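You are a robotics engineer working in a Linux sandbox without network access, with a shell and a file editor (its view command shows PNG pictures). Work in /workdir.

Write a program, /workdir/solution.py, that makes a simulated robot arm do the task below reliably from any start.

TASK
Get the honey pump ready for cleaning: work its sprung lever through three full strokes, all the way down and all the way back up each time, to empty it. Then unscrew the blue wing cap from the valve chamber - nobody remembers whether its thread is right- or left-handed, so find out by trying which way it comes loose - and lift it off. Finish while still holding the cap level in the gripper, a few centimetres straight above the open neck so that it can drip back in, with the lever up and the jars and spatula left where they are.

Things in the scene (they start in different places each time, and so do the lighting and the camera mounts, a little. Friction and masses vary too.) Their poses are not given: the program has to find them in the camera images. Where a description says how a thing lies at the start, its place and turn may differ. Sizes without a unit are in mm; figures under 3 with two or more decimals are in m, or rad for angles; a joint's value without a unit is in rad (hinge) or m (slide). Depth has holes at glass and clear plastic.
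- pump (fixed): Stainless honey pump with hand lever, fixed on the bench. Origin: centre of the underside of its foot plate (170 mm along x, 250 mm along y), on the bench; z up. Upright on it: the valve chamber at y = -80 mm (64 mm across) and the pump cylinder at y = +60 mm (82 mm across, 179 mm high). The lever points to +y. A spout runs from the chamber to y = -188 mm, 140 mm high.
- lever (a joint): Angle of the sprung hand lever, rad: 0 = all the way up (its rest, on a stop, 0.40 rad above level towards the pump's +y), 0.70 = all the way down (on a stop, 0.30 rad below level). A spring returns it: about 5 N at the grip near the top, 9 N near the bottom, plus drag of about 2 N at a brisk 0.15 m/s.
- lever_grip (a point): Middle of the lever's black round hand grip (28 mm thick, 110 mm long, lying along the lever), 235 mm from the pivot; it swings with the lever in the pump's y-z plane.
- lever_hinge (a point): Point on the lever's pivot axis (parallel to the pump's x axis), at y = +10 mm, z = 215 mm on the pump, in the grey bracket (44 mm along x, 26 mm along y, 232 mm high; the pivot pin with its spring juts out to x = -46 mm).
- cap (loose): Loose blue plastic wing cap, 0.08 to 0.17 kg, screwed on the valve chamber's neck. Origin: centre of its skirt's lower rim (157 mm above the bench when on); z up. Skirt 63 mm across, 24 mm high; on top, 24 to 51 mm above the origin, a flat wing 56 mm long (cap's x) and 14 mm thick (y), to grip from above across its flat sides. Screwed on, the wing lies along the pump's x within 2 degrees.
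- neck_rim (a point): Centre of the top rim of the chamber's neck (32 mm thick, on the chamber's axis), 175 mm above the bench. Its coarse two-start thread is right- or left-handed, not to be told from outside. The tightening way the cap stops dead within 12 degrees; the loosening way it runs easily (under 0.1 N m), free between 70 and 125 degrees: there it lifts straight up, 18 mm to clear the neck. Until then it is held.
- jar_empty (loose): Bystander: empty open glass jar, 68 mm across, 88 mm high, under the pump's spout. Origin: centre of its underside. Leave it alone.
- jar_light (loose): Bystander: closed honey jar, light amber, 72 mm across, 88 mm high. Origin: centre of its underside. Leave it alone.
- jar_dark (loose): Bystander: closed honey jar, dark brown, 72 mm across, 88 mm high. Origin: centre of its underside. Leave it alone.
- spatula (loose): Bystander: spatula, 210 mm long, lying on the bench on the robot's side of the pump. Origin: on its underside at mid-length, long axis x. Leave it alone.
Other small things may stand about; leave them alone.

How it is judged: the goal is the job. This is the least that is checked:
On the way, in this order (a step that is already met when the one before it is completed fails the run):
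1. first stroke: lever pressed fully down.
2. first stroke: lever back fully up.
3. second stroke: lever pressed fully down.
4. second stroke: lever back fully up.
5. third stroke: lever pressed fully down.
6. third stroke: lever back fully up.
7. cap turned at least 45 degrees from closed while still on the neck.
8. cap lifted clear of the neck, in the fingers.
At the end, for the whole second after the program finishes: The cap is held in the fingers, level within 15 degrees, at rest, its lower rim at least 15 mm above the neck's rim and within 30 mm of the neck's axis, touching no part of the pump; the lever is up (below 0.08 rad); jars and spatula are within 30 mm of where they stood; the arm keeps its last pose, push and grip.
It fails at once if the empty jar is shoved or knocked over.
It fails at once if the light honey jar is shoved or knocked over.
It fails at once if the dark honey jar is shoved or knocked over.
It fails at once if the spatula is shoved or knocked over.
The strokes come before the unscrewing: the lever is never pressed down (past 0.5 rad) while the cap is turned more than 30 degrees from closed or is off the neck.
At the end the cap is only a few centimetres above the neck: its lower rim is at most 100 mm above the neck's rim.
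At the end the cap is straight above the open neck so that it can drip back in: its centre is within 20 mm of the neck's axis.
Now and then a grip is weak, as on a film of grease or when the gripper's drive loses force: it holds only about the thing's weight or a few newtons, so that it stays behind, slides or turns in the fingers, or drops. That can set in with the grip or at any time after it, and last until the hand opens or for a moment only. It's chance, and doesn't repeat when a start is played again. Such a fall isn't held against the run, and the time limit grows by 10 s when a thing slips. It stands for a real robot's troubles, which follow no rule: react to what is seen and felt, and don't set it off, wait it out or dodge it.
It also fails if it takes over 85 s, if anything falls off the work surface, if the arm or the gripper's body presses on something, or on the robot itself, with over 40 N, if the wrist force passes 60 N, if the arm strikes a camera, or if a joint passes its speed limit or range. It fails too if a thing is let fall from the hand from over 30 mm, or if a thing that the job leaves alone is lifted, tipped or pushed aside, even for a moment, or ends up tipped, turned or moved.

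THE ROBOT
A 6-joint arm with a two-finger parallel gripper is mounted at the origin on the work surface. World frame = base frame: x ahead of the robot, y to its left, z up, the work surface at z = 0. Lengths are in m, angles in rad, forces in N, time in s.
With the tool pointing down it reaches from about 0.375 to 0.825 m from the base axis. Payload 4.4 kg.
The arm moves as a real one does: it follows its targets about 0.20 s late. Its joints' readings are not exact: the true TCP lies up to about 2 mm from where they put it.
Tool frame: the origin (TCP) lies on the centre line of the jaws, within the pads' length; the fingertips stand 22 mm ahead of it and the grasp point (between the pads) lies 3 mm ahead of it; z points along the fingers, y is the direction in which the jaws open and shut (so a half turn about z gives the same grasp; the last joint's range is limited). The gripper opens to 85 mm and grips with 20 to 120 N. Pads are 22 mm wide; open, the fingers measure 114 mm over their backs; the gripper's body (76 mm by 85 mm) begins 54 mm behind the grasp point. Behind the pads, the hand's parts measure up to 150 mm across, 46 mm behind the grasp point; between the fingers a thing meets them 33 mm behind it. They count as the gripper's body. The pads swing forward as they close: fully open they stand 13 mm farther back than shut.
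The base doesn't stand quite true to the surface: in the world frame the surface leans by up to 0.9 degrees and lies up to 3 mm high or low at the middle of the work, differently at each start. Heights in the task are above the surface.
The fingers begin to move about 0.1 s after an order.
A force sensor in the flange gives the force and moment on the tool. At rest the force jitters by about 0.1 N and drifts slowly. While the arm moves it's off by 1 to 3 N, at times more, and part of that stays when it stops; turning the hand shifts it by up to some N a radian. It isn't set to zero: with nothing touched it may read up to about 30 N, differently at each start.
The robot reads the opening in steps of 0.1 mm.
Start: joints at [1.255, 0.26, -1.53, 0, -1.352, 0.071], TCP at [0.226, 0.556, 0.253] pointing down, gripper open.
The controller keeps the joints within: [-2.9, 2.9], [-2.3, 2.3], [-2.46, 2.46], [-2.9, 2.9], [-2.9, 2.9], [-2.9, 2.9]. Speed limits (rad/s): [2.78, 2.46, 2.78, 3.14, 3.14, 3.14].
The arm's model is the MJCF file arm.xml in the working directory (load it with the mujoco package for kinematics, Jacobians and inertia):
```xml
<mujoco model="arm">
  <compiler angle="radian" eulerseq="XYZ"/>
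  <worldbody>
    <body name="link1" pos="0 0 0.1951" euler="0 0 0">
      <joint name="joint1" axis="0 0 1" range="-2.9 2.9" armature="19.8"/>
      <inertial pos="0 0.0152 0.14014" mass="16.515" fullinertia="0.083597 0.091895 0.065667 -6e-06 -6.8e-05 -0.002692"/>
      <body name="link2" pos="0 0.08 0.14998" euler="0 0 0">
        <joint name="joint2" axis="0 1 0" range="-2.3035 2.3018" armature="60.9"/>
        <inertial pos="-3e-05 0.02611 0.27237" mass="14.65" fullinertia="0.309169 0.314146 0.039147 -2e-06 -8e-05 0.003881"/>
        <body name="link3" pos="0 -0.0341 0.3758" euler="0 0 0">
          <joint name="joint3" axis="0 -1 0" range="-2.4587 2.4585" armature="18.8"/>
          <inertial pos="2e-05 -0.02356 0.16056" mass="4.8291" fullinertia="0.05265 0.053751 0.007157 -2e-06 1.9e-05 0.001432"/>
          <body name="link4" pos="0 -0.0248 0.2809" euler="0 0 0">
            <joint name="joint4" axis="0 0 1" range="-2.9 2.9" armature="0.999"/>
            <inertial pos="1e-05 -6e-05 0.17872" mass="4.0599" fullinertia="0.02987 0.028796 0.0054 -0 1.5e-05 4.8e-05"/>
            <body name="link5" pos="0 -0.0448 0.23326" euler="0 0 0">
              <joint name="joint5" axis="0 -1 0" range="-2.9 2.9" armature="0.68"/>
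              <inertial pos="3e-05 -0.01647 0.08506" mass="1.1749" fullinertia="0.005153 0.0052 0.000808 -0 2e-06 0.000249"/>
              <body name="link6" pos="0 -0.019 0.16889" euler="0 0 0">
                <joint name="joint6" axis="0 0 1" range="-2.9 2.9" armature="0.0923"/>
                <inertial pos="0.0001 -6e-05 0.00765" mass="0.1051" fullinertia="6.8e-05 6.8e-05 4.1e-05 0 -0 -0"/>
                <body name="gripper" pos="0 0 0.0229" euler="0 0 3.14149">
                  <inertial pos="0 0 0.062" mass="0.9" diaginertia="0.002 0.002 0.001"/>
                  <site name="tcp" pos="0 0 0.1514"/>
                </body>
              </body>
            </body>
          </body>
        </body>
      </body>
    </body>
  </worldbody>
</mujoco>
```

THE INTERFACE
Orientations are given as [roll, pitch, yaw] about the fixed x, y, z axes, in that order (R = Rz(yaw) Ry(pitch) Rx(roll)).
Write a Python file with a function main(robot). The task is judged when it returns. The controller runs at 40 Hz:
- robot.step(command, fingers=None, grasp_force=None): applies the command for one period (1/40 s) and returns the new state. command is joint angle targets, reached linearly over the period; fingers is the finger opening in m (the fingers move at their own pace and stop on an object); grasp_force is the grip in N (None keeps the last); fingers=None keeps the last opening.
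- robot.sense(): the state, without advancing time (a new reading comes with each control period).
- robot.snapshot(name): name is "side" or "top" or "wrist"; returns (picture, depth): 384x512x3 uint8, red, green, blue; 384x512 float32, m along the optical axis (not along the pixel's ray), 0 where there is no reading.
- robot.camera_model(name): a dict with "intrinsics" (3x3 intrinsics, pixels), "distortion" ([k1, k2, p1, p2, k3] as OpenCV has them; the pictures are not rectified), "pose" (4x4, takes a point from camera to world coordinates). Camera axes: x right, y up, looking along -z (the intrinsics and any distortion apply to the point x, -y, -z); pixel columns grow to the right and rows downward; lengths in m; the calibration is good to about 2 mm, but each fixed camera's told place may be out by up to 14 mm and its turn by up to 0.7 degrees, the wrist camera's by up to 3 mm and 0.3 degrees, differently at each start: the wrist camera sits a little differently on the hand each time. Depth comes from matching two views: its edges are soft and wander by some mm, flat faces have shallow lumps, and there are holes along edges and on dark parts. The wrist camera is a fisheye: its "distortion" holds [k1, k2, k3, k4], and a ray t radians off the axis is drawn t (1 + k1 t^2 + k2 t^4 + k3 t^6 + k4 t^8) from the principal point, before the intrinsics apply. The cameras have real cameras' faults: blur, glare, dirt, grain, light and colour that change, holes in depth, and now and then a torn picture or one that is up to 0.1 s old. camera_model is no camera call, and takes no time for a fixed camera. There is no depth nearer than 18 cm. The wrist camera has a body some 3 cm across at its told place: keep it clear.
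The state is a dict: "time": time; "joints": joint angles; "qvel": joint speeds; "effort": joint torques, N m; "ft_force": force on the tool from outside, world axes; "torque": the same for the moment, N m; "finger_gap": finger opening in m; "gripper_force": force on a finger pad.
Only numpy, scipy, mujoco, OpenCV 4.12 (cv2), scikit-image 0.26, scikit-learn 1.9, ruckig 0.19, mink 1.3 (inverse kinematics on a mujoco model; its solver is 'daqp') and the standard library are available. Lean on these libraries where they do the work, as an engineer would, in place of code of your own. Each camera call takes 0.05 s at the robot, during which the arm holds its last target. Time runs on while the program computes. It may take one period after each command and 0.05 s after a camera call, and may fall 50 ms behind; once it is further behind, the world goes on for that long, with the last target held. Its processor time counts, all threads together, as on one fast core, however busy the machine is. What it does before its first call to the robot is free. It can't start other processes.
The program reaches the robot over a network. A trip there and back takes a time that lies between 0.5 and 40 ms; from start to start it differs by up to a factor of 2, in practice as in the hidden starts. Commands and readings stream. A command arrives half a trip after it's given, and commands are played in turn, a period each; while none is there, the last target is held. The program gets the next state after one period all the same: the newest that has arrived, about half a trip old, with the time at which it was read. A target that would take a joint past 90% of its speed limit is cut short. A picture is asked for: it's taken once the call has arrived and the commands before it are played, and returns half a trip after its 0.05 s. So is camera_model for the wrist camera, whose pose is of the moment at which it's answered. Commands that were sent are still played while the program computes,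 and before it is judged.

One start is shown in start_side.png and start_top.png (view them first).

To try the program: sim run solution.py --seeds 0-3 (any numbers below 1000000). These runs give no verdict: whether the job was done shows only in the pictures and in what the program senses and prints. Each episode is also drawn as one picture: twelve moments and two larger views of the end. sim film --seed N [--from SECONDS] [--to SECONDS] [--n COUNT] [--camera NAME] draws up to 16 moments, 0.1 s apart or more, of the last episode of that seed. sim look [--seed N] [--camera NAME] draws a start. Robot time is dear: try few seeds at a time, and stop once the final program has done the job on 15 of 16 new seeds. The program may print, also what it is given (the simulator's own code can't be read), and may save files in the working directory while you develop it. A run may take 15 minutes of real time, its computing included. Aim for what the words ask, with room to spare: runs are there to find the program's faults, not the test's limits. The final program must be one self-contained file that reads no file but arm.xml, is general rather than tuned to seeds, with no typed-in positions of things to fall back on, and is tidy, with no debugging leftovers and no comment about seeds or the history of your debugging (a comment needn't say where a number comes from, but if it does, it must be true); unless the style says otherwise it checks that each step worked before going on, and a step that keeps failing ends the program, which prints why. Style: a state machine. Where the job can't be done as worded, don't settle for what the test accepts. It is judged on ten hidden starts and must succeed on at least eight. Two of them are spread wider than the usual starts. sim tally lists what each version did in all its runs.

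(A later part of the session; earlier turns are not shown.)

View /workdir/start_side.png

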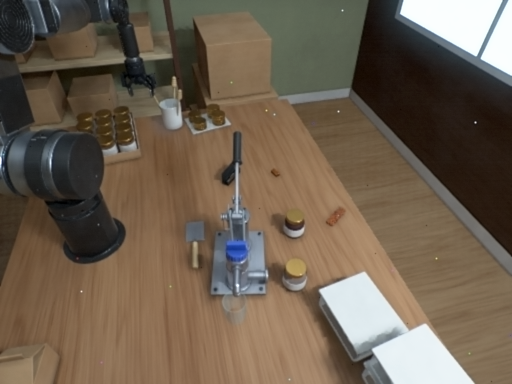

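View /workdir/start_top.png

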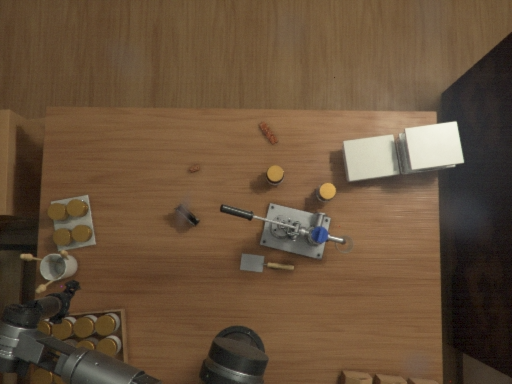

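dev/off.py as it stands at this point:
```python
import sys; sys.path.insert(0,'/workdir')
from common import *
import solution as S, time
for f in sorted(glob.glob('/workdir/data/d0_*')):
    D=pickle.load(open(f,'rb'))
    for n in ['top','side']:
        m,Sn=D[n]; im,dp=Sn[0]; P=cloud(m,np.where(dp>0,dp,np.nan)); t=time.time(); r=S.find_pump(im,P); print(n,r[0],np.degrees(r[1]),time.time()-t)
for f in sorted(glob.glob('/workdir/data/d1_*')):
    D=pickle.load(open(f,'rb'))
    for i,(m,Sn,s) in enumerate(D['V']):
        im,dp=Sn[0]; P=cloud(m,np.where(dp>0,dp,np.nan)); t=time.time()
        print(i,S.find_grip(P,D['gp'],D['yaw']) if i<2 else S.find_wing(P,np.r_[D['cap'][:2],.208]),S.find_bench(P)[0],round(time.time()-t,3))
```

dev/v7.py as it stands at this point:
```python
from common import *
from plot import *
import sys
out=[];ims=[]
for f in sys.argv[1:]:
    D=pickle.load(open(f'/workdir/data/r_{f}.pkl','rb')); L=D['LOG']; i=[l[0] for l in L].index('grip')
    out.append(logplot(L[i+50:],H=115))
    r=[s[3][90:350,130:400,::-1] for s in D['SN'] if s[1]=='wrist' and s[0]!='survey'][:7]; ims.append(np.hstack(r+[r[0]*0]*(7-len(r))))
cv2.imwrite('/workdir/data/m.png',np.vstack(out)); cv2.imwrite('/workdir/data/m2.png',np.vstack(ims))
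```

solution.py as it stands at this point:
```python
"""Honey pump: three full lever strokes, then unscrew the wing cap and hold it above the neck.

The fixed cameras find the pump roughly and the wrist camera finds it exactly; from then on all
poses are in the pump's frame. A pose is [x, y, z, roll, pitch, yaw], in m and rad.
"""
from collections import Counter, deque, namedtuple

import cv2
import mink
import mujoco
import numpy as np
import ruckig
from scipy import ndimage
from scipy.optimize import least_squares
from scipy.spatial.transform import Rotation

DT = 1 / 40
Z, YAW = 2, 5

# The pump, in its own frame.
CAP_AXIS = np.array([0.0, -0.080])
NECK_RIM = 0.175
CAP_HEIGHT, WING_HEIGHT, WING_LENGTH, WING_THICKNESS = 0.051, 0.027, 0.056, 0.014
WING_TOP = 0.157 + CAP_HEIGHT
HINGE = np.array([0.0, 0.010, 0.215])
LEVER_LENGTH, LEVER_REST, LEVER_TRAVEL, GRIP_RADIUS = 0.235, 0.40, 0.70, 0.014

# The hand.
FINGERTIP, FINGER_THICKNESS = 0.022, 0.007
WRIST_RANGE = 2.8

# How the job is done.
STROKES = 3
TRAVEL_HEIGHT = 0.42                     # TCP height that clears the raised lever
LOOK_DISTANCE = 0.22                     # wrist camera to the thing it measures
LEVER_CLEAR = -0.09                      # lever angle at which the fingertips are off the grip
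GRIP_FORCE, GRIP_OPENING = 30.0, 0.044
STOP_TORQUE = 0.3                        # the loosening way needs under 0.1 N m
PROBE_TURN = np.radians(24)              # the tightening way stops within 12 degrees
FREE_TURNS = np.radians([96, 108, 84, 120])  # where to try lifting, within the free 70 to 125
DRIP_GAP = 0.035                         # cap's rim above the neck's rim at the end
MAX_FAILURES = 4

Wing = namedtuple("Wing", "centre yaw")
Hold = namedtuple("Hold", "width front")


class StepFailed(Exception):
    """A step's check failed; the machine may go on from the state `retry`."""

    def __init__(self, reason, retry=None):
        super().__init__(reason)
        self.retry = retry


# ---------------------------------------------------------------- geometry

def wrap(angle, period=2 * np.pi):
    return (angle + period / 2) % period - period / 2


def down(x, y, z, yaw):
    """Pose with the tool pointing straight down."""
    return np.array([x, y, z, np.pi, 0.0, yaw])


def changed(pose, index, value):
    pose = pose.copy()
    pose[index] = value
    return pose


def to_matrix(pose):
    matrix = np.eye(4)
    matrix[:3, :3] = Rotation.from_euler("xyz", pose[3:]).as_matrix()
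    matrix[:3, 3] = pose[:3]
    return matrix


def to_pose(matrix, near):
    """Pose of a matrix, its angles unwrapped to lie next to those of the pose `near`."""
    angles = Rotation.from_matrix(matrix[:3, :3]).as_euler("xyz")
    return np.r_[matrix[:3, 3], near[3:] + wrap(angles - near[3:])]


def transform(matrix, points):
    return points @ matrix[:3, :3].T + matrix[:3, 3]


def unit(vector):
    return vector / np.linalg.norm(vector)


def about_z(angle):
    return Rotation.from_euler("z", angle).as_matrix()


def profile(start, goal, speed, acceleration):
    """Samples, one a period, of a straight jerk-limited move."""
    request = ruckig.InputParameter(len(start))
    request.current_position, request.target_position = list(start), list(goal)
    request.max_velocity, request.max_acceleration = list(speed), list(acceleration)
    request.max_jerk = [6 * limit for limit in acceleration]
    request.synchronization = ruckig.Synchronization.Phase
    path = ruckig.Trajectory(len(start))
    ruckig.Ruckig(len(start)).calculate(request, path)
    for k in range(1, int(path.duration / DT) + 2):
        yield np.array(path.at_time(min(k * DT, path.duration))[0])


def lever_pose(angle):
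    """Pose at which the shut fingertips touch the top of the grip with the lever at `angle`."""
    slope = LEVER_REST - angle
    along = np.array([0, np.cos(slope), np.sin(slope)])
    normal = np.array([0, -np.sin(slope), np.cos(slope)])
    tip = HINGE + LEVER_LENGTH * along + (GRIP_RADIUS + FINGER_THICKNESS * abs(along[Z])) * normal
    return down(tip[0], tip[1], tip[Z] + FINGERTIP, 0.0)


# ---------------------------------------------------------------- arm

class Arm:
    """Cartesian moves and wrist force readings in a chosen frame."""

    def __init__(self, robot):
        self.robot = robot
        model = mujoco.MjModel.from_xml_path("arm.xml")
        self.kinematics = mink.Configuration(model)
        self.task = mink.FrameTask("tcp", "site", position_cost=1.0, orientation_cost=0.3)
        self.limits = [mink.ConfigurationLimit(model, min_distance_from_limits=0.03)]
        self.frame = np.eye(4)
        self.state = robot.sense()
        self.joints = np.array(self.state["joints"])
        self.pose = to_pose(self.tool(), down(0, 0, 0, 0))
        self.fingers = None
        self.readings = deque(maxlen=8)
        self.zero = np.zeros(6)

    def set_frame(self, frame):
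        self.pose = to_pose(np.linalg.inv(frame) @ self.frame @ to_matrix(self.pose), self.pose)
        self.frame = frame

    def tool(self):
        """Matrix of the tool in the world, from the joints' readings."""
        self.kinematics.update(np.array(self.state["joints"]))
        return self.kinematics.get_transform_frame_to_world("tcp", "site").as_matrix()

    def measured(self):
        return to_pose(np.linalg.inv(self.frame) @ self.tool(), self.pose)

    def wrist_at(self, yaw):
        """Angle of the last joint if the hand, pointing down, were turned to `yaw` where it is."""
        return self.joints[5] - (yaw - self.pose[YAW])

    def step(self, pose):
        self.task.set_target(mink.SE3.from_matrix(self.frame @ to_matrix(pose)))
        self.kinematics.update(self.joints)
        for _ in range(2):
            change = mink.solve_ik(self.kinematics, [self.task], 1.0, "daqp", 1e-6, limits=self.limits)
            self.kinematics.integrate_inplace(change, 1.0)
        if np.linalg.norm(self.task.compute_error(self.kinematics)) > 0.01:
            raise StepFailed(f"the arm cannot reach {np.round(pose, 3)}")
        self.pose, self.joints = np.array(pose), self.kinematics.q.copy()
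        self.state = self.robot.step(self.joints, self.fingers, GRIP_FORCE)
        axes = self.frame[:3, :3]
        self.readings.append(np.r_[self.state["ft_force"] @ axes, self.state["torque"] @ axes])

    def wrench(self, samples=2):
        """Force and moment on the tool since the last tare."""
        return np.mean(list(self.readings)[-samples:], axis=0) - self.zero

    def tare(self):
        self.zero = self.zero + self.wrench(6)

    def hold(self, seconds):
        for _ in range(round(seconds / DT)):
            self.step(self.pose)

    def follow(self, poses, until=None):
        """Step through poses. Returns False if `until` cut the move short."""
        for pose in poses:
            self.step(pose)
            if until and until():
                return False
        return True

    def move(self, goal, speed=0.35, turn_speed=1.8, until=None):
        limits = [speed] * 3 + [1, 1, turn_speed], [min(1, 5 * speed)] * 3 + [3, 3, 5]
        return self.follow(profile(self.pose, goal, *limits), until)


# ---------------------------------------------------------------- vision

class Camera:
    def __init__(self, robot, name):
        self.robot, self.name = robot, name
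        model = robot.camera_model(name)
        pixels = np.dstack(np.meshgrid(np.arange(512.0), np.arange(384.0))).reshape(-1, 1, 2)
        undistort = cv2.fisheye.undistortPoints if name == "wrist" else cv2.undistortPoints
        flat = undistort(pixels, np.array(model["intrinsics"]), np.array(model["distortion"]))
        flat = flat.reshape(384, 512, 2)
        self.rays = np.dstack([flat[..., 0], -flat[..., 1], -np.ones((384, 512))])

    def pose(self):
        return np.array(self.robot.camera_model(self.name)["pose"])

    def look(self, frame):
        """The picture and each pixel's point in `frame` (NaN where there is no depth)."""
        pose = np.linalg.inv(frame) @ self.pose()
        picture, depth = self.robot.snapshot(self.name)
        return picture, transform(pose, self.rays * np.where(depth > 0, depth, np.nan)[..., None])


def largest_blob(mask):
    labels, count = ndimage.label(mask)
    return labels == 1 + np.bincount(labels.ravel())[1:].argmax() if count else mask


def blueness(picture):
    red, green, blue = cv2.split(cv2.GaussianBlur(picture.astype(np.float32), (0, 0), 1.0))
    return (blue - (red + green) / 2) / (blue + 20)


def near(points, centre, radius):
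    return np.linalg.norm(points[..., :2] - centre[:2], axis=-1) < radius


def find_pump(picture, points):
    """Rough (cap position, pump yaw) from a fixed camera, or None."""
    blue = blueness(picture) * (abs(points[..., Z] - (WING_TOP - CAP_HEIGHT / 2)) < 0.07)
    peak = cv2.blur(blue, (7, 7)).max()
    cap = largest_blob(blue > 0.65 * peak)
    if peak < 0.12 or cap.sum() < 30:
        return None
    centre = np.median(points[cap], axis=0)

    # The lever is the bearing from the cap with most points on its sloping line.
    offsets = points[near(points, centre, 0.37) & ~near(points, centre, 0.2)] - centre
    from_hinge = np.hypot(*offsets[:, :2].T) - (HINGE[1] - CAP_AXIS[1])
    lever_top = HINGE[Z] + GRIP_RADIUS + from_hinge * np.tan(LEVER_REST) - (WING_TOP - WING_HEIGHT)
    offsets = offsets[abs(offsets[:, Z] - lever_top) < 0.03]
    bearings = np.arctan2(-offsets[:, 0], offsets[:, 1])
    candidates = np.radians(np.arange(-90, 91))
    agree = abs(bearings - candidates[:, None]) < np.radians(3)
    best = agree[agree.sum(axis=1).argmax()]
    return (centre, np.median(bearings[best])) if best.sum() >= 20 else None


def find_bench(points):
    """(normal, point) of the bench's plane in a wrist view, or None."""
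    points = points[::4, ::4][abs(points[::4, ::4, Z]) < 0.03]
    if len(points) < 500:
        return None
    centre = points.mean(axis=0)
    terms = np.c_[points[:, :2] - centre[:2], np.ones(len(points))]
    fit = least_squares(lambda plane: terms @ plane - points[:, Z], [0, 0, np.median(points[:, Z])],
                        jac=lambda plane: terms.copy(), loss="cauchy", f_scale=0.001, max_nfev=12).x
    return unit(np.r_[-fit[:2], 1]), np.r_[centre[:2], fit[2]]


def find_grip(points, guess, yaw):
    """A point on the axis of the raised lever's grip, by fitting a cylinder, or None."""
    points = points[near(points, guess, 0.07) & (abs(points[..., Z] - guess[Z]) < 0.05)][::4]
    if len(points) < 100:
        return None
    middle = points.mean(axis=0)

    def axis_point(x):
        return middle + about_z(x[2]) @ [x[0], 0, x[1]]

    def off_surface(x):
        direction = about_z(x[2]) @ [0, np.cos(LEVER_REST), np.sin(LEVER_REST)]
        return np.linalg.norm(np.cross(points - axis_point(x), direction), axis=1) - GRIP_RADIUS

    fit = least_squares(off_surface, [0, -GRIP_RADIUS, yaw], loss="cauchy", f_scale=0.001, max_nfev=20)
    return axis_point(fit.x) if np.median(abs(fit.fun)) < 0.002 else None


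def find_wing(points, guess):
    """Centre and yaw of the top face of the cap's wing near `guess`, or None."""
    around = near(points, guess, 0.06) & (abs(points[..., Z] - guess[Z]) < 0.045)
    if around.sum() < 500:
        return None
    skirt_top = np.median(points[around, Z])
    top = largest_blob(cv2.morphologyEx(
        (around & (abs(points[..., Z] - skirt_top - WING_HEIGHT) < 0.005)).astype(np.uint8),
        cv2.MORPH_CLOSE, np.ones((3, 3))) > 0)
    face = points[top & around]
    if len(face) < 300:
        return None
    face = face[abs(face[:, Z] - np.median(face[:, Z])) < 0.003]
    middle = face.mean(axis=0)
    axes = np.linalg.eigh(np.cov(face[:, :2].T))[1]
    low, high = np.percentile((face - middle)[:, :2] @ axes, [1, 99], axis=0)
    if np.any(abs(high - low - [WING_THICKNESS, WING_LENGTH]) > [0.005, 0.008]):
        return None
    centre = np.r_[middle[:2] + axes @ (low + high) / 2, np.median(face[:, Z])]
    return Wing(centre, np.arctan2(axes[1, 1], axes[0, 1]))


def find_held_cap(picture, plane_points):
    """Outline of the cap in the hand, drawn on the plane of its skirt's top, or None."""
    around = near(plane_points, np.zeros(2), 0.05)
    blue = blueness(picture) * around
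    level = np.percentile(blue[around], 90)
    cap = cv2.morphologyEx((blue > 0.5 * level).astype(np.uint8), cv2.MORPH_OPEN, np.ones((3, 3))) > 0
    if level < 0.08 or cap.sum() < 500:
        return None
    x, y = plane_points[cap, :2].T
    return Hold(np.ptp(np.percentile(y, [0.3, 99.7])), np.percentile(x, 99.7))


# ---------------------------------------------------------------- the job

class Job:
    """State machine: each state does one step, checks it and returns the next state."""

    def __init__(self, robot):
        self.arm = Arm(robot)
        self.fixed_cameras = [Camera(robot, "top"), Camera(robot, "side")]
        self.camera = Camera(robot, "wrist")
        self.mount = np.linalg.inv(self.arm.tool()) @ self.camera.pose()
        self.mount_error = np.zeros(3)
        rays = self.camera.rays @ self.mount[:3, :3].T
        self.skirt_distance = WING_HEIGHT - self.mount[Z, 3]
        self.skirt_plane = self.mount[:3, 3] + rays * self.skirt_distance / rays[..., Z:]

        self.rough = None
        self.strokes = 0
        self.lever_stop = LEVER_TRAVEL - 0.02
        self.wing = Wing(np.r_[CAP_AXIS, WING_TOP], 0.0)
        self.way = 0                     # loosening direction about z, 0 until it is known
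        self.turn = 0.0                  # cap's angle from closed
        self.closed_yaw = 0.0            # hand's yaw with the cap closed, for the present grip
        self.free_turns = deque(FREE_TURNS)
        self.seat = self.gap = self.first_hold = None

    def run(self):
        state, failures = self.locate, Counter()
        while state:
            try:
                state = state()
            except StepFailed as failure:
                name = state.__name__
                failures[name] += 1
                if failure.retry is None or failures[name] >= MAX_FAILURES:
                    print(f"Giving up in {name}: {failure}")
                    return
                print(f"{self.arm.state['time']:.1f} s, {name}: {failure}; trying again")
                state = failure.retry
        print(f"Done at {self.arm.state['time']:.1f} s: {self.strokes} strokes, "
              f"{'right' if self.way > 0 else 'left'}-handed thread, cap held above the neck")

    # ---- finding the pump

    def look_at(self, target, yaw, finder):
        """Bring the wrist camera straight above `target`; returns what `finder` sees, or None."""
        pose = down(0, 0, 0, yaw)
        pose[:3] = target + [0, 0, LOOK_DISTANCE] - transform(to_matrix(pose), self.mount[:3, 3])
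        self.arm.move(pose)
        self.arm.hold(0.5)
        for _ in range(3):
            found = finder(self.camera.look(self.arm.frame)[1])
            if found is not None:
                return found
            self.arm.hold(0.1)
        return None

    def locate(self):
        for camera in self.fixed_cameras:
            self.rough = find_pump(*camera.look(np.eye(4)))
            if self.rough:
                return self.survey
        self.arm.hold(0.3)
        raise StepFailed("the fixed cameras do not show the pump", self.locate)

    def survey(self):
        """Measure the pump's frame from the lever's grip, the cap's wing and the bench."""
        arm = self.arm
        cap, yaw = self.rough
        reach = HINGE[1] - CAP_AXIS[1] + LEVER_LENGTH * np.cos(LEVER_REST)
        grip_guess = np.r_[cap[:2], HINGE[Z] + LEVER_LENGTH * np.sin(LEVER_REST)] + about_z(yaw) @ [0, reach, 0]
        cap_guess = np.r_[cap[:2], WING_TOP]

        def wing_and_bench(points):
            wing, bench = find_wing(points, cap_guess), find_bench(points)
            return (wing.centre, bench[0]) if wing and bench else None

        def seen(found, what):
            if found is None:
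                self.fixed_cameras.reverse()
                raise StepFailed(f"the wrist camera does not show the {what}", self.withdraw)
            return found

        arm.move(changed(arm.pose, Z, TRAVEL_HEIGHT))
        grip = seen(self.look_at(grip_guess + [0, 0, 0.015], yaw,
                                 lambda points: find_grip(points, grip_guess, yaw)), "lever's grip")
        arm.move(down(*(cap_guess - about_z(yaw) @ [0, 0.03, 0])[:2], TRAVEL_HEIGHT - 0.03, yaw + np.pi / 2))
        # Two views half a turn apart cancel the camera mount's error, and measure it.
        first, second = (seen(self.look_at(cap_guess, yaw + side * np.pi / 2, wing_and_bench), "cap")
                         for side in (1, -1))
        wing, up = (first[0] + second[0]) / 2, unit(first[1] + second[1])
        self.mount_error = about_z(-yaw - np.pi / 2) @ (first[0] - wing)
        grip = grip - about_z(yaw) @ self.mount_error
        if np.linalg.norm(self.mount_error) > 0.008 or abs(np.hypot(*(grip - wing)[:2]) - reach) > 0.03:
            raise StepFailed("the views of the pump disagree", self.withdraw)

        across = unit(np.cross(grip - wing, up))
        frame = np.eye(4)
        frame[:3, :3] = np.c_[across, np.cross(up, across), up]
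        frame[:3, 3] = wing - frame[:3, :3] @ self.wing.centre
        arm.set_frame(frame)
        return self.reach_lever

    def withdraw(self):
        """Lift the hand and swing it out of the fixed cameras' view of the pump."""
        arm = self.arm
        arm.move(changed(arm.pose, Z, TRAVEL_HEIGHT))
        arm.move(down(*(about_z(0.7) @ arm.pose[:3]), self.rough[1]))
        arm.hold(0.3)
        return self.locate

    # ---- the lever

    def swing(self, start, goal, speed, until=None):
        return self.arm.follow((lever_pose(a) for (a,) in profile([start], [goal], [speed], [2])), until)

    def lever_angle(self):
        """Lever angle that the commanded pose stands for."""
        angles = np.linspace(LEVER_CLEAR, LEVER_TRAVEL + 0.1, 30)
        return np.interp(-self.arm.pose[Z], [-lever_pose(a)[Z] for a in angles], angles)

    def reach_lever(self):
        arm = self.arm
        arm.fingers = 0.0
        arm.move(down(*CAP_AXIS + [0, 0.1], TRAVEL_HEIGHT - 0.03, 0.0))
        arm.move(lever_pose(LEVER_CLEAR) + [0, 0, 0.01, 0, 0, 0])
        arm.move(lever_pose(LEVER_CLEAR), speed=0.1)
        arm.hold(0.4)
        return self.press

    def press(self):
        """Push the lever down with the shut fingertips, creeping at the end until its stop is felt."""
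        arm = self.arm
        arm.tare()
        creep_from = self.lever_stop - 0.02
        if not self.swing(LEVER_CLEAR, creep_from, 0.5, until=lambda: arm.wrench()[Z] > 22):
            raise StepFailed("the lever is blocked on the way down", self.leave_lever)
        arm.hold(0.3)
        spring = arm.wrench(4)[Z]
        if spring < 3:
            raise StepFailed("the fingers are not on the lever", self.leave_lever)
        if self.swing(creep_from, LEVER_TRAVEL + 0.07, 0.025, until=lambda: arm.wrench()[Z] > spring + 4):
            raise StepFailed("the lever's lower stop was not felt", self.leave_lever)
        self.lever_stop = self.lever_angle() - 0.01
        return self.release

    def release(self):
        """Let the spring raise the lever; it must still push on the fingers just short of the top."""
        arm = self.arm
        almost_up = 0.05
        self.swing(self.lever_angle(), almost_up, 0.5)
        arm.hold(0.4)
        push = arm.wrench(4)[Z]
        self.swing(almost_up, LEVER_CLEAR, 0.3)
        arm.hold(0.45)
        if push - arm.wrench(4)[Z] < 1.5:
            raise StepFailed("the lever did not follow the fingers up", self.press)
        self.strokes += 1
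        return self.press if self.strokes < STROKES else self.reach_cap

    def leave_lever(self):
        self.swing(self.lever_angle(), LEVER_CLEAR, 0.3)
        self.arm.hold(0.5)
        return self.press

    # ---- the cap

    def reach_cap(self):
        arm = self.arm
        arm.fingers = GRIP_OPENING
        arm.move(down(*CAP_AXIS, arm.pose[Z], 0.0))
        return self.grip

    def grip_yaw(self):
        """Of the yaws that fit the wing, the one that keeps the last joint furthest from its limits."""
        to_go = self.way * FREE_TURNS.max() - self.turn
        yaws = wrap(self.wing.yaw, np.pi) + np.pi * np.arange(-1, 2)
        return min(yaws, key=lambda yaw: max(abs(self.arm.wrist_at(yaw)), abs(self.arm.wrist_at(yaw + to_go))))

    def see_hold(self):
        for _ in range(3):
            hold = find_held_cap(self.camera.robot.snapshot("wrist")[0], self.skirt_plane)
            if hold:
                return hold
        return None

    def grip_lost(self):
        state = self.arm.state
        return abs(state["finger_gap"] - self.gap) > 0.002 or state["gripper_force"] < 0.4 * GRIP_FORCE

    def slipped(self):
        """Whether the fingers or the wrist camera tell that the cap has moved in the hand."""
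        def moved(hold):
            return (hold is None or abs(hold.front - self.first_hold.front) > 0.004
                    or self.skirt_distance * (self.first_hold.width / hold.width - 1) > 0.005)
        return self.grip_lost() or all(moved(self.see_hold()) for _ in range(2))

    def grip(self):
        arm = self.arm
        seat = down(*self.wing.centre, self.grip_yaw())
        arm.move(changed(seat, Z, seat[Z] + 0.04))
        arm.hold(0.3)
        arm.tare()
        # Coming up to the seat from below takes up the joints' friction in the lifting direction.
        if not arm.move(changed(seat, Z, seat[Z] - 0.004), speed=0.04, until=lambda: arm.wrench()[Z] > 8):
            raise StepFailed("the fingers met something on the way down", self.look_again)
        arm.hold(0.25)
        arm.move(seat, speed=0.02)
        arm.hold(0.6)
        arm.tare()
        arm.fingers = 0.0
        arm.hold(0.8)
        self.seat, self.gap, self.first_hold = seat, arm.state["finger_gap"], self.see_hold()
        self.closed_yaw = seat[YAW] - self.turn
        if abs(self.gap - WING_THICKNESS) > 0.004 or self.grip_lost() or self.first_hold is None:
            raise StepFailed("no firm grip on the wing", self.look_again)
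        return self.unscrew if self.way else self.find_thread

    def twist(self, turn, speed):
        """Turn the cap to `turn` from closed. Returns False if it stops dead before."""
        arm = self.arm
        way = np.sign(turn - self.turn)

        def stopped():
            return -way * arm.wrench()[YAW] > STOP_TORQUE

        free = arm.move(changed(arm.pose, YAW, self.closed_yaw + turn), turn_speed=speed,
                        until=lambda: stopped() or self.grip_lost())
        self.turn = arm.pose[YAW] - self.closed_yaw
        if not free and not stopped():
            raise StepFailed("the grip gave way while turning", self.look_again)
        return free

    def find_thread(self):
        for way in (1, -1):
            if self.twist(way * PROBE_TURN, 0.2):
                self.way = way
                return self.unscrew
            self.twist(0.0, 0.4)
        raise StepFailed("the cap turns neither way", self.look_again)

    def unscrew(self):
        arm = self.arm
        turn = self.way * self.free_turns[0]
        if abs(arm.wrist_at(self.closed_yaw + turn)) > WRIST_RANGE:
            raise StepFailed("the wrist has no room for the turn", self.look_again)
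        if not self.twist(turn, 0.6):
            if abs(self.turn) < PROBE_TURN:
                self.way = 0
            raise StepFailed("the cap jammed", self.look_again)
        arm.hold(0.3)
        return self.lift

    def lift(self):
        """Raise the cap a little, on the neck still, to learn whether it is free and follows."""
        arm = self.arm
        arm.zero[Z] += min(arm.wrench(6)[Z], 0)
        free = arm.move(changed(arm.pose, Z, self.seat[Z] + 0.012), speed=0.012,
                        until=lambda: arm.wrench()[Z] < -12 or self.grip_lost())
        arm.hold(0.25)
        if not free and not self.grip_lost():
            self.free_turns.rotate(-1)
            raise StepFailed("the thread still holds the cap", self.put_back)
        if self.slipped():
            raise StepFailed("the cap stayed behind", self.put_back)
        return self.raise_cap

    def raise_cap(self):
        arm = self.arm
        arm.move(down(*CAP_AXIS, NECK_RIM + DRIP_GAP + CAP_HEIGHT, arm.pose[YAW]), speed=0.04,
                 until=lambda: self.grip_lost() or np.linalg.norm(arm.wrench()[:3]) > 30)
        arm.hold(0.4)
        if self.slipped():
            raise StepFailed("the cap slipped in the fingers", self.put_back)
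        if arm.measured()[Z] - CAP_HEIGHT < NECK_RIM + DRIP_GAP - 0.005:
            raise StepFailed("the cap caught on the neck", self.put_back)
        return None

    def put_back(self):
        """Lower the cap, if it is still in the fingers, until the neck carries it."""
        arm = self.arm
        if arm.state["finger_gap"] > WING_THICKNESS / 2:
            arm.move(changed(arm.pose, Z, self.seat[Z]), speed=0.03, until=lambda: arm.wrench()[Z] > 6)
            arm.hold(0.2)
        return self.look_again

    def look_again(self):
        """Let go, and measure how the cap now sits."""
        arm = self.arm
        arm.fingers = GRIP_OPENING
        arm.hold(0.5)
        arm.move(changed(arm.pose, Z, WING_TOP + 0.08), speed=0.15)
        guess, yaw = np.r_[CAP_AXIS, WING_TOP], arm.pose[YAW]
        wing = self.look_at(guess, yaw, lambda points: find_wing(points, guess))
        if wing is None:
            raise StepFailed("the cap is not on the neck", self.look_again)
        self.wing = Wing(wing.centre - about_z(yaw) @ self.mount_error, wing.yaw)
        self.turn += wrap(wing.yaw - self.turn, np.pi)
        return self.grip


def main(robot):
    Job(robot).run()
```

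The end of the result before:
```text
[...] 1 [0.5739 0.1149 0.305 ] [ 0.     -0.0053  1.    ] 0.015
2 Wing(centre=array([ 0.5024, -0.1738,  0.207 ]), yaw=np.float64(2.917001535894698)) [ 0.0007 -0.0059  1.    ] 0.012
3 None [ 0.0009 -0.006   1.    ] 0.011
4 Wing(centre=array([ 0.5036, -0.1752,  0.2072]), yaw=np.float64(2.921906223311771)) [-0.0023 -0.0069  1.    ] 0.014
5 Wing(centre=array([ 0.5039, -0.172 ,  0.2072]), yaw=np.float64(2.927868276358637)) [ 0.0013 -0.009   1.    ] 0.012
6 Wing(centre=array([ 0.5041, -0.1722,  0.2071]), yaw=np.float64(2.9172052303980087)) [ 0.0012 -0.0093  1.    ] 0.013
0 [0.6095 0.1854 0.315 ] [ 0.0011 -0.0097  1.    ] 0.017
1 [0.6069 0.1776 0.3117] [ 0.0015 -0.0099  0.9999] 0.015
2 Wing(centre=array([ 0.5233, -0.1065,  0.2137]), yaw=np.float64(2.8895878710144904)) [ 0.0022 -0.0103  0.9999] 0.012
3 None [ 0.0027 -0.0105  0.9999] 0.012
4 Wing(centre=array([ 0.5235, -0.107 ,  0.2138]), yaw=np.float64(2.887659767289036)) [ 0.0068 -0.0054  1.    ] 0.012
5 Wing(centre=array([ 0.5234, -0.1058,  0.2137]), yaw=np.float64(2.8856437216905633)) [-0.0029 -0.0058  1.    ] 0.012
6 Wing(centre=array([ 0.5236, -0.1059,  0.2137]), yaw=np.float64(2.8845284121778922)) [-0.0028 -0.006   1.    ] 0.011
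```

```bash
cd /workdir; python - <<'E'
s=open('solution.py').read()
s=s.replace("""    offsets = points[near(points, centre, 0.37) & ~near(points, centre, 0.2)] - centre
""","""    robot_base = near(points, np.zeros(2), 0.27)
    offsets = points[near(points, centre, 0.37) & ~near(points, centre, 0.2) & ~robot_base] - centre
""")
open('solution.py','w').write(s)
E
python dev/off.py | head -12; cat solution.py dev/tail.py > dev/logged.py; sim run dev/logged.py --seeds 0-2
```

```text
top [ 0.5172 -0.1691  0.189 ] -15.290829830186565 0.017198562622070312
side [ 0.5148 -0.1799  0.1875] -13.450696498749291 0.016717910766601562
top [ 0.4587 -0.1635  0.1962] 3.355271768424101 0.017450332641601562
side [ 0.4637 -0.1576  0.1694] 2.9928550141029144 0.018124818801879883
top [ 0.4404 -0.0481  0.1804] 14.811644389990102 0.017081737518310547
side [ 0.4555 -0.0849  0.1767] 14.965834877820784 0.01703333854675293
top [ 0.5318 -0.1027  0.1825] -17.35561126003252 0.017093658447265625
side [ 0.5165 -0.1153  0.181 ] -16.346019094353665 0.017452001571655273
top [ 0.5434 -0.1128  0.1731] -15.534977166668835 0.017681121826171875
side [ 0.545  -0.1255  0.1818] -13.945042176523042 0.01794910430908203
top [ 0.6256 -0.1496  0.166 ] -7.641485613025245 0.017732620239257812
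side [ 0.619  -0.1568  0.1854] -7.0179797059304905 0.017375946044921875
seed 0: ran (52.22 s, 0.12 s of it while the program computed)
  peaks (forces smoothed over 0.04 s; joint_speed as a share of its limit): {'wrist_N': 19.49, 'joint_speed': 0.72}
  printed:
    Done at 50.8 s: 3 strokes, left-handed thread, cap held above the neck
    log 0.546_-0.029 yaw -17 mount [-0.0012  0.0001 -0.0001] stop 0.708
    {'press': 15, 'release': 21, 'reach_cap': 3, 'grip': 7, 'find_thread': 4, 'unscrew': 8, 'lift': 8, 'raise_cap': 8}
    [('grip', [44.9, 29.4]), ('lift', [45.4, 29.0]), ('raise_cap', [44.3, 29.9])]
seed 1: ran (64.42 s, 0.17 s of it while the program computed)
  peaks (forces smoothed over 0.04 s; joint_speed as a share of its limit): {'wrist_N': 21.49, 'joint_speed': 0.87}
  printed:
    48.7 s, lift: the cap stayed behind; trying again
    Done at 62.9 s: 3 strokes, left-handed thread, cap held above the neck
    log 0.429_0.007 yaw 15 mount [-0.0009  0.0029 -0.0001] stop 0.707
    {'press': 16, 'release': 23, 'reach_cap': 2, 'grip': 20, 'find_thread': 7, 'unscrew': 5, 'lift': 14, 'put_back': 14, 'look_again': 12, 'raise_cap': 10}
    [('grip', [57.1, 30.4]), ('lift', [53.0, 30.9]), ('lift', [53.0, 31.3]), ('grip', [57.6, 33.4]), ('lift', [57.5, 33.2]), ('raise_cap', [57.6, 33.5])]
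seed 2: ran (51.83 s, 0.07 s of it while the program computed)
  peaks (forces smoothed over 0.04 s; joint_speed as a share of its limit): {'wrist_N': 19.92, 'joint_speed': 0.73}
  printed:
    Done at 50.4 s: 3 strokes, left-handed thread, cap held above the neck
    log 0.523_-0.094 yaw -14 mount [-0.0018 -0.0003 -0.0002] stop 0.700
    {'press': 16, 'release': 20, 'reach_cap': 3, 'grip': 19, 'find_thread': 3, 'unscrew': 3, 'lift': 3, 'raise_cap': 3}
    [('grip', [57.2, 28.5]), ('lift', [57.6, 29.0]), ('raise_cap', [57.6, 28.5])]
seed 0 drawn, picture: /workdir/pics/film_14_0.png
seed 1 drawn, picture: /workdir/pics/film_14_1.png
seed 2 drawn, picture: /workdir/pics/film_14_2.png
3 run
```

```bash
cd /workdir; python dev/v7.py 0.546_-0.029 0.429_0.007 0.523_-0.094
```

View /workdir/data/m.png

View /workdir/data/m2.png

View /workdir/pics/film_14_1.png

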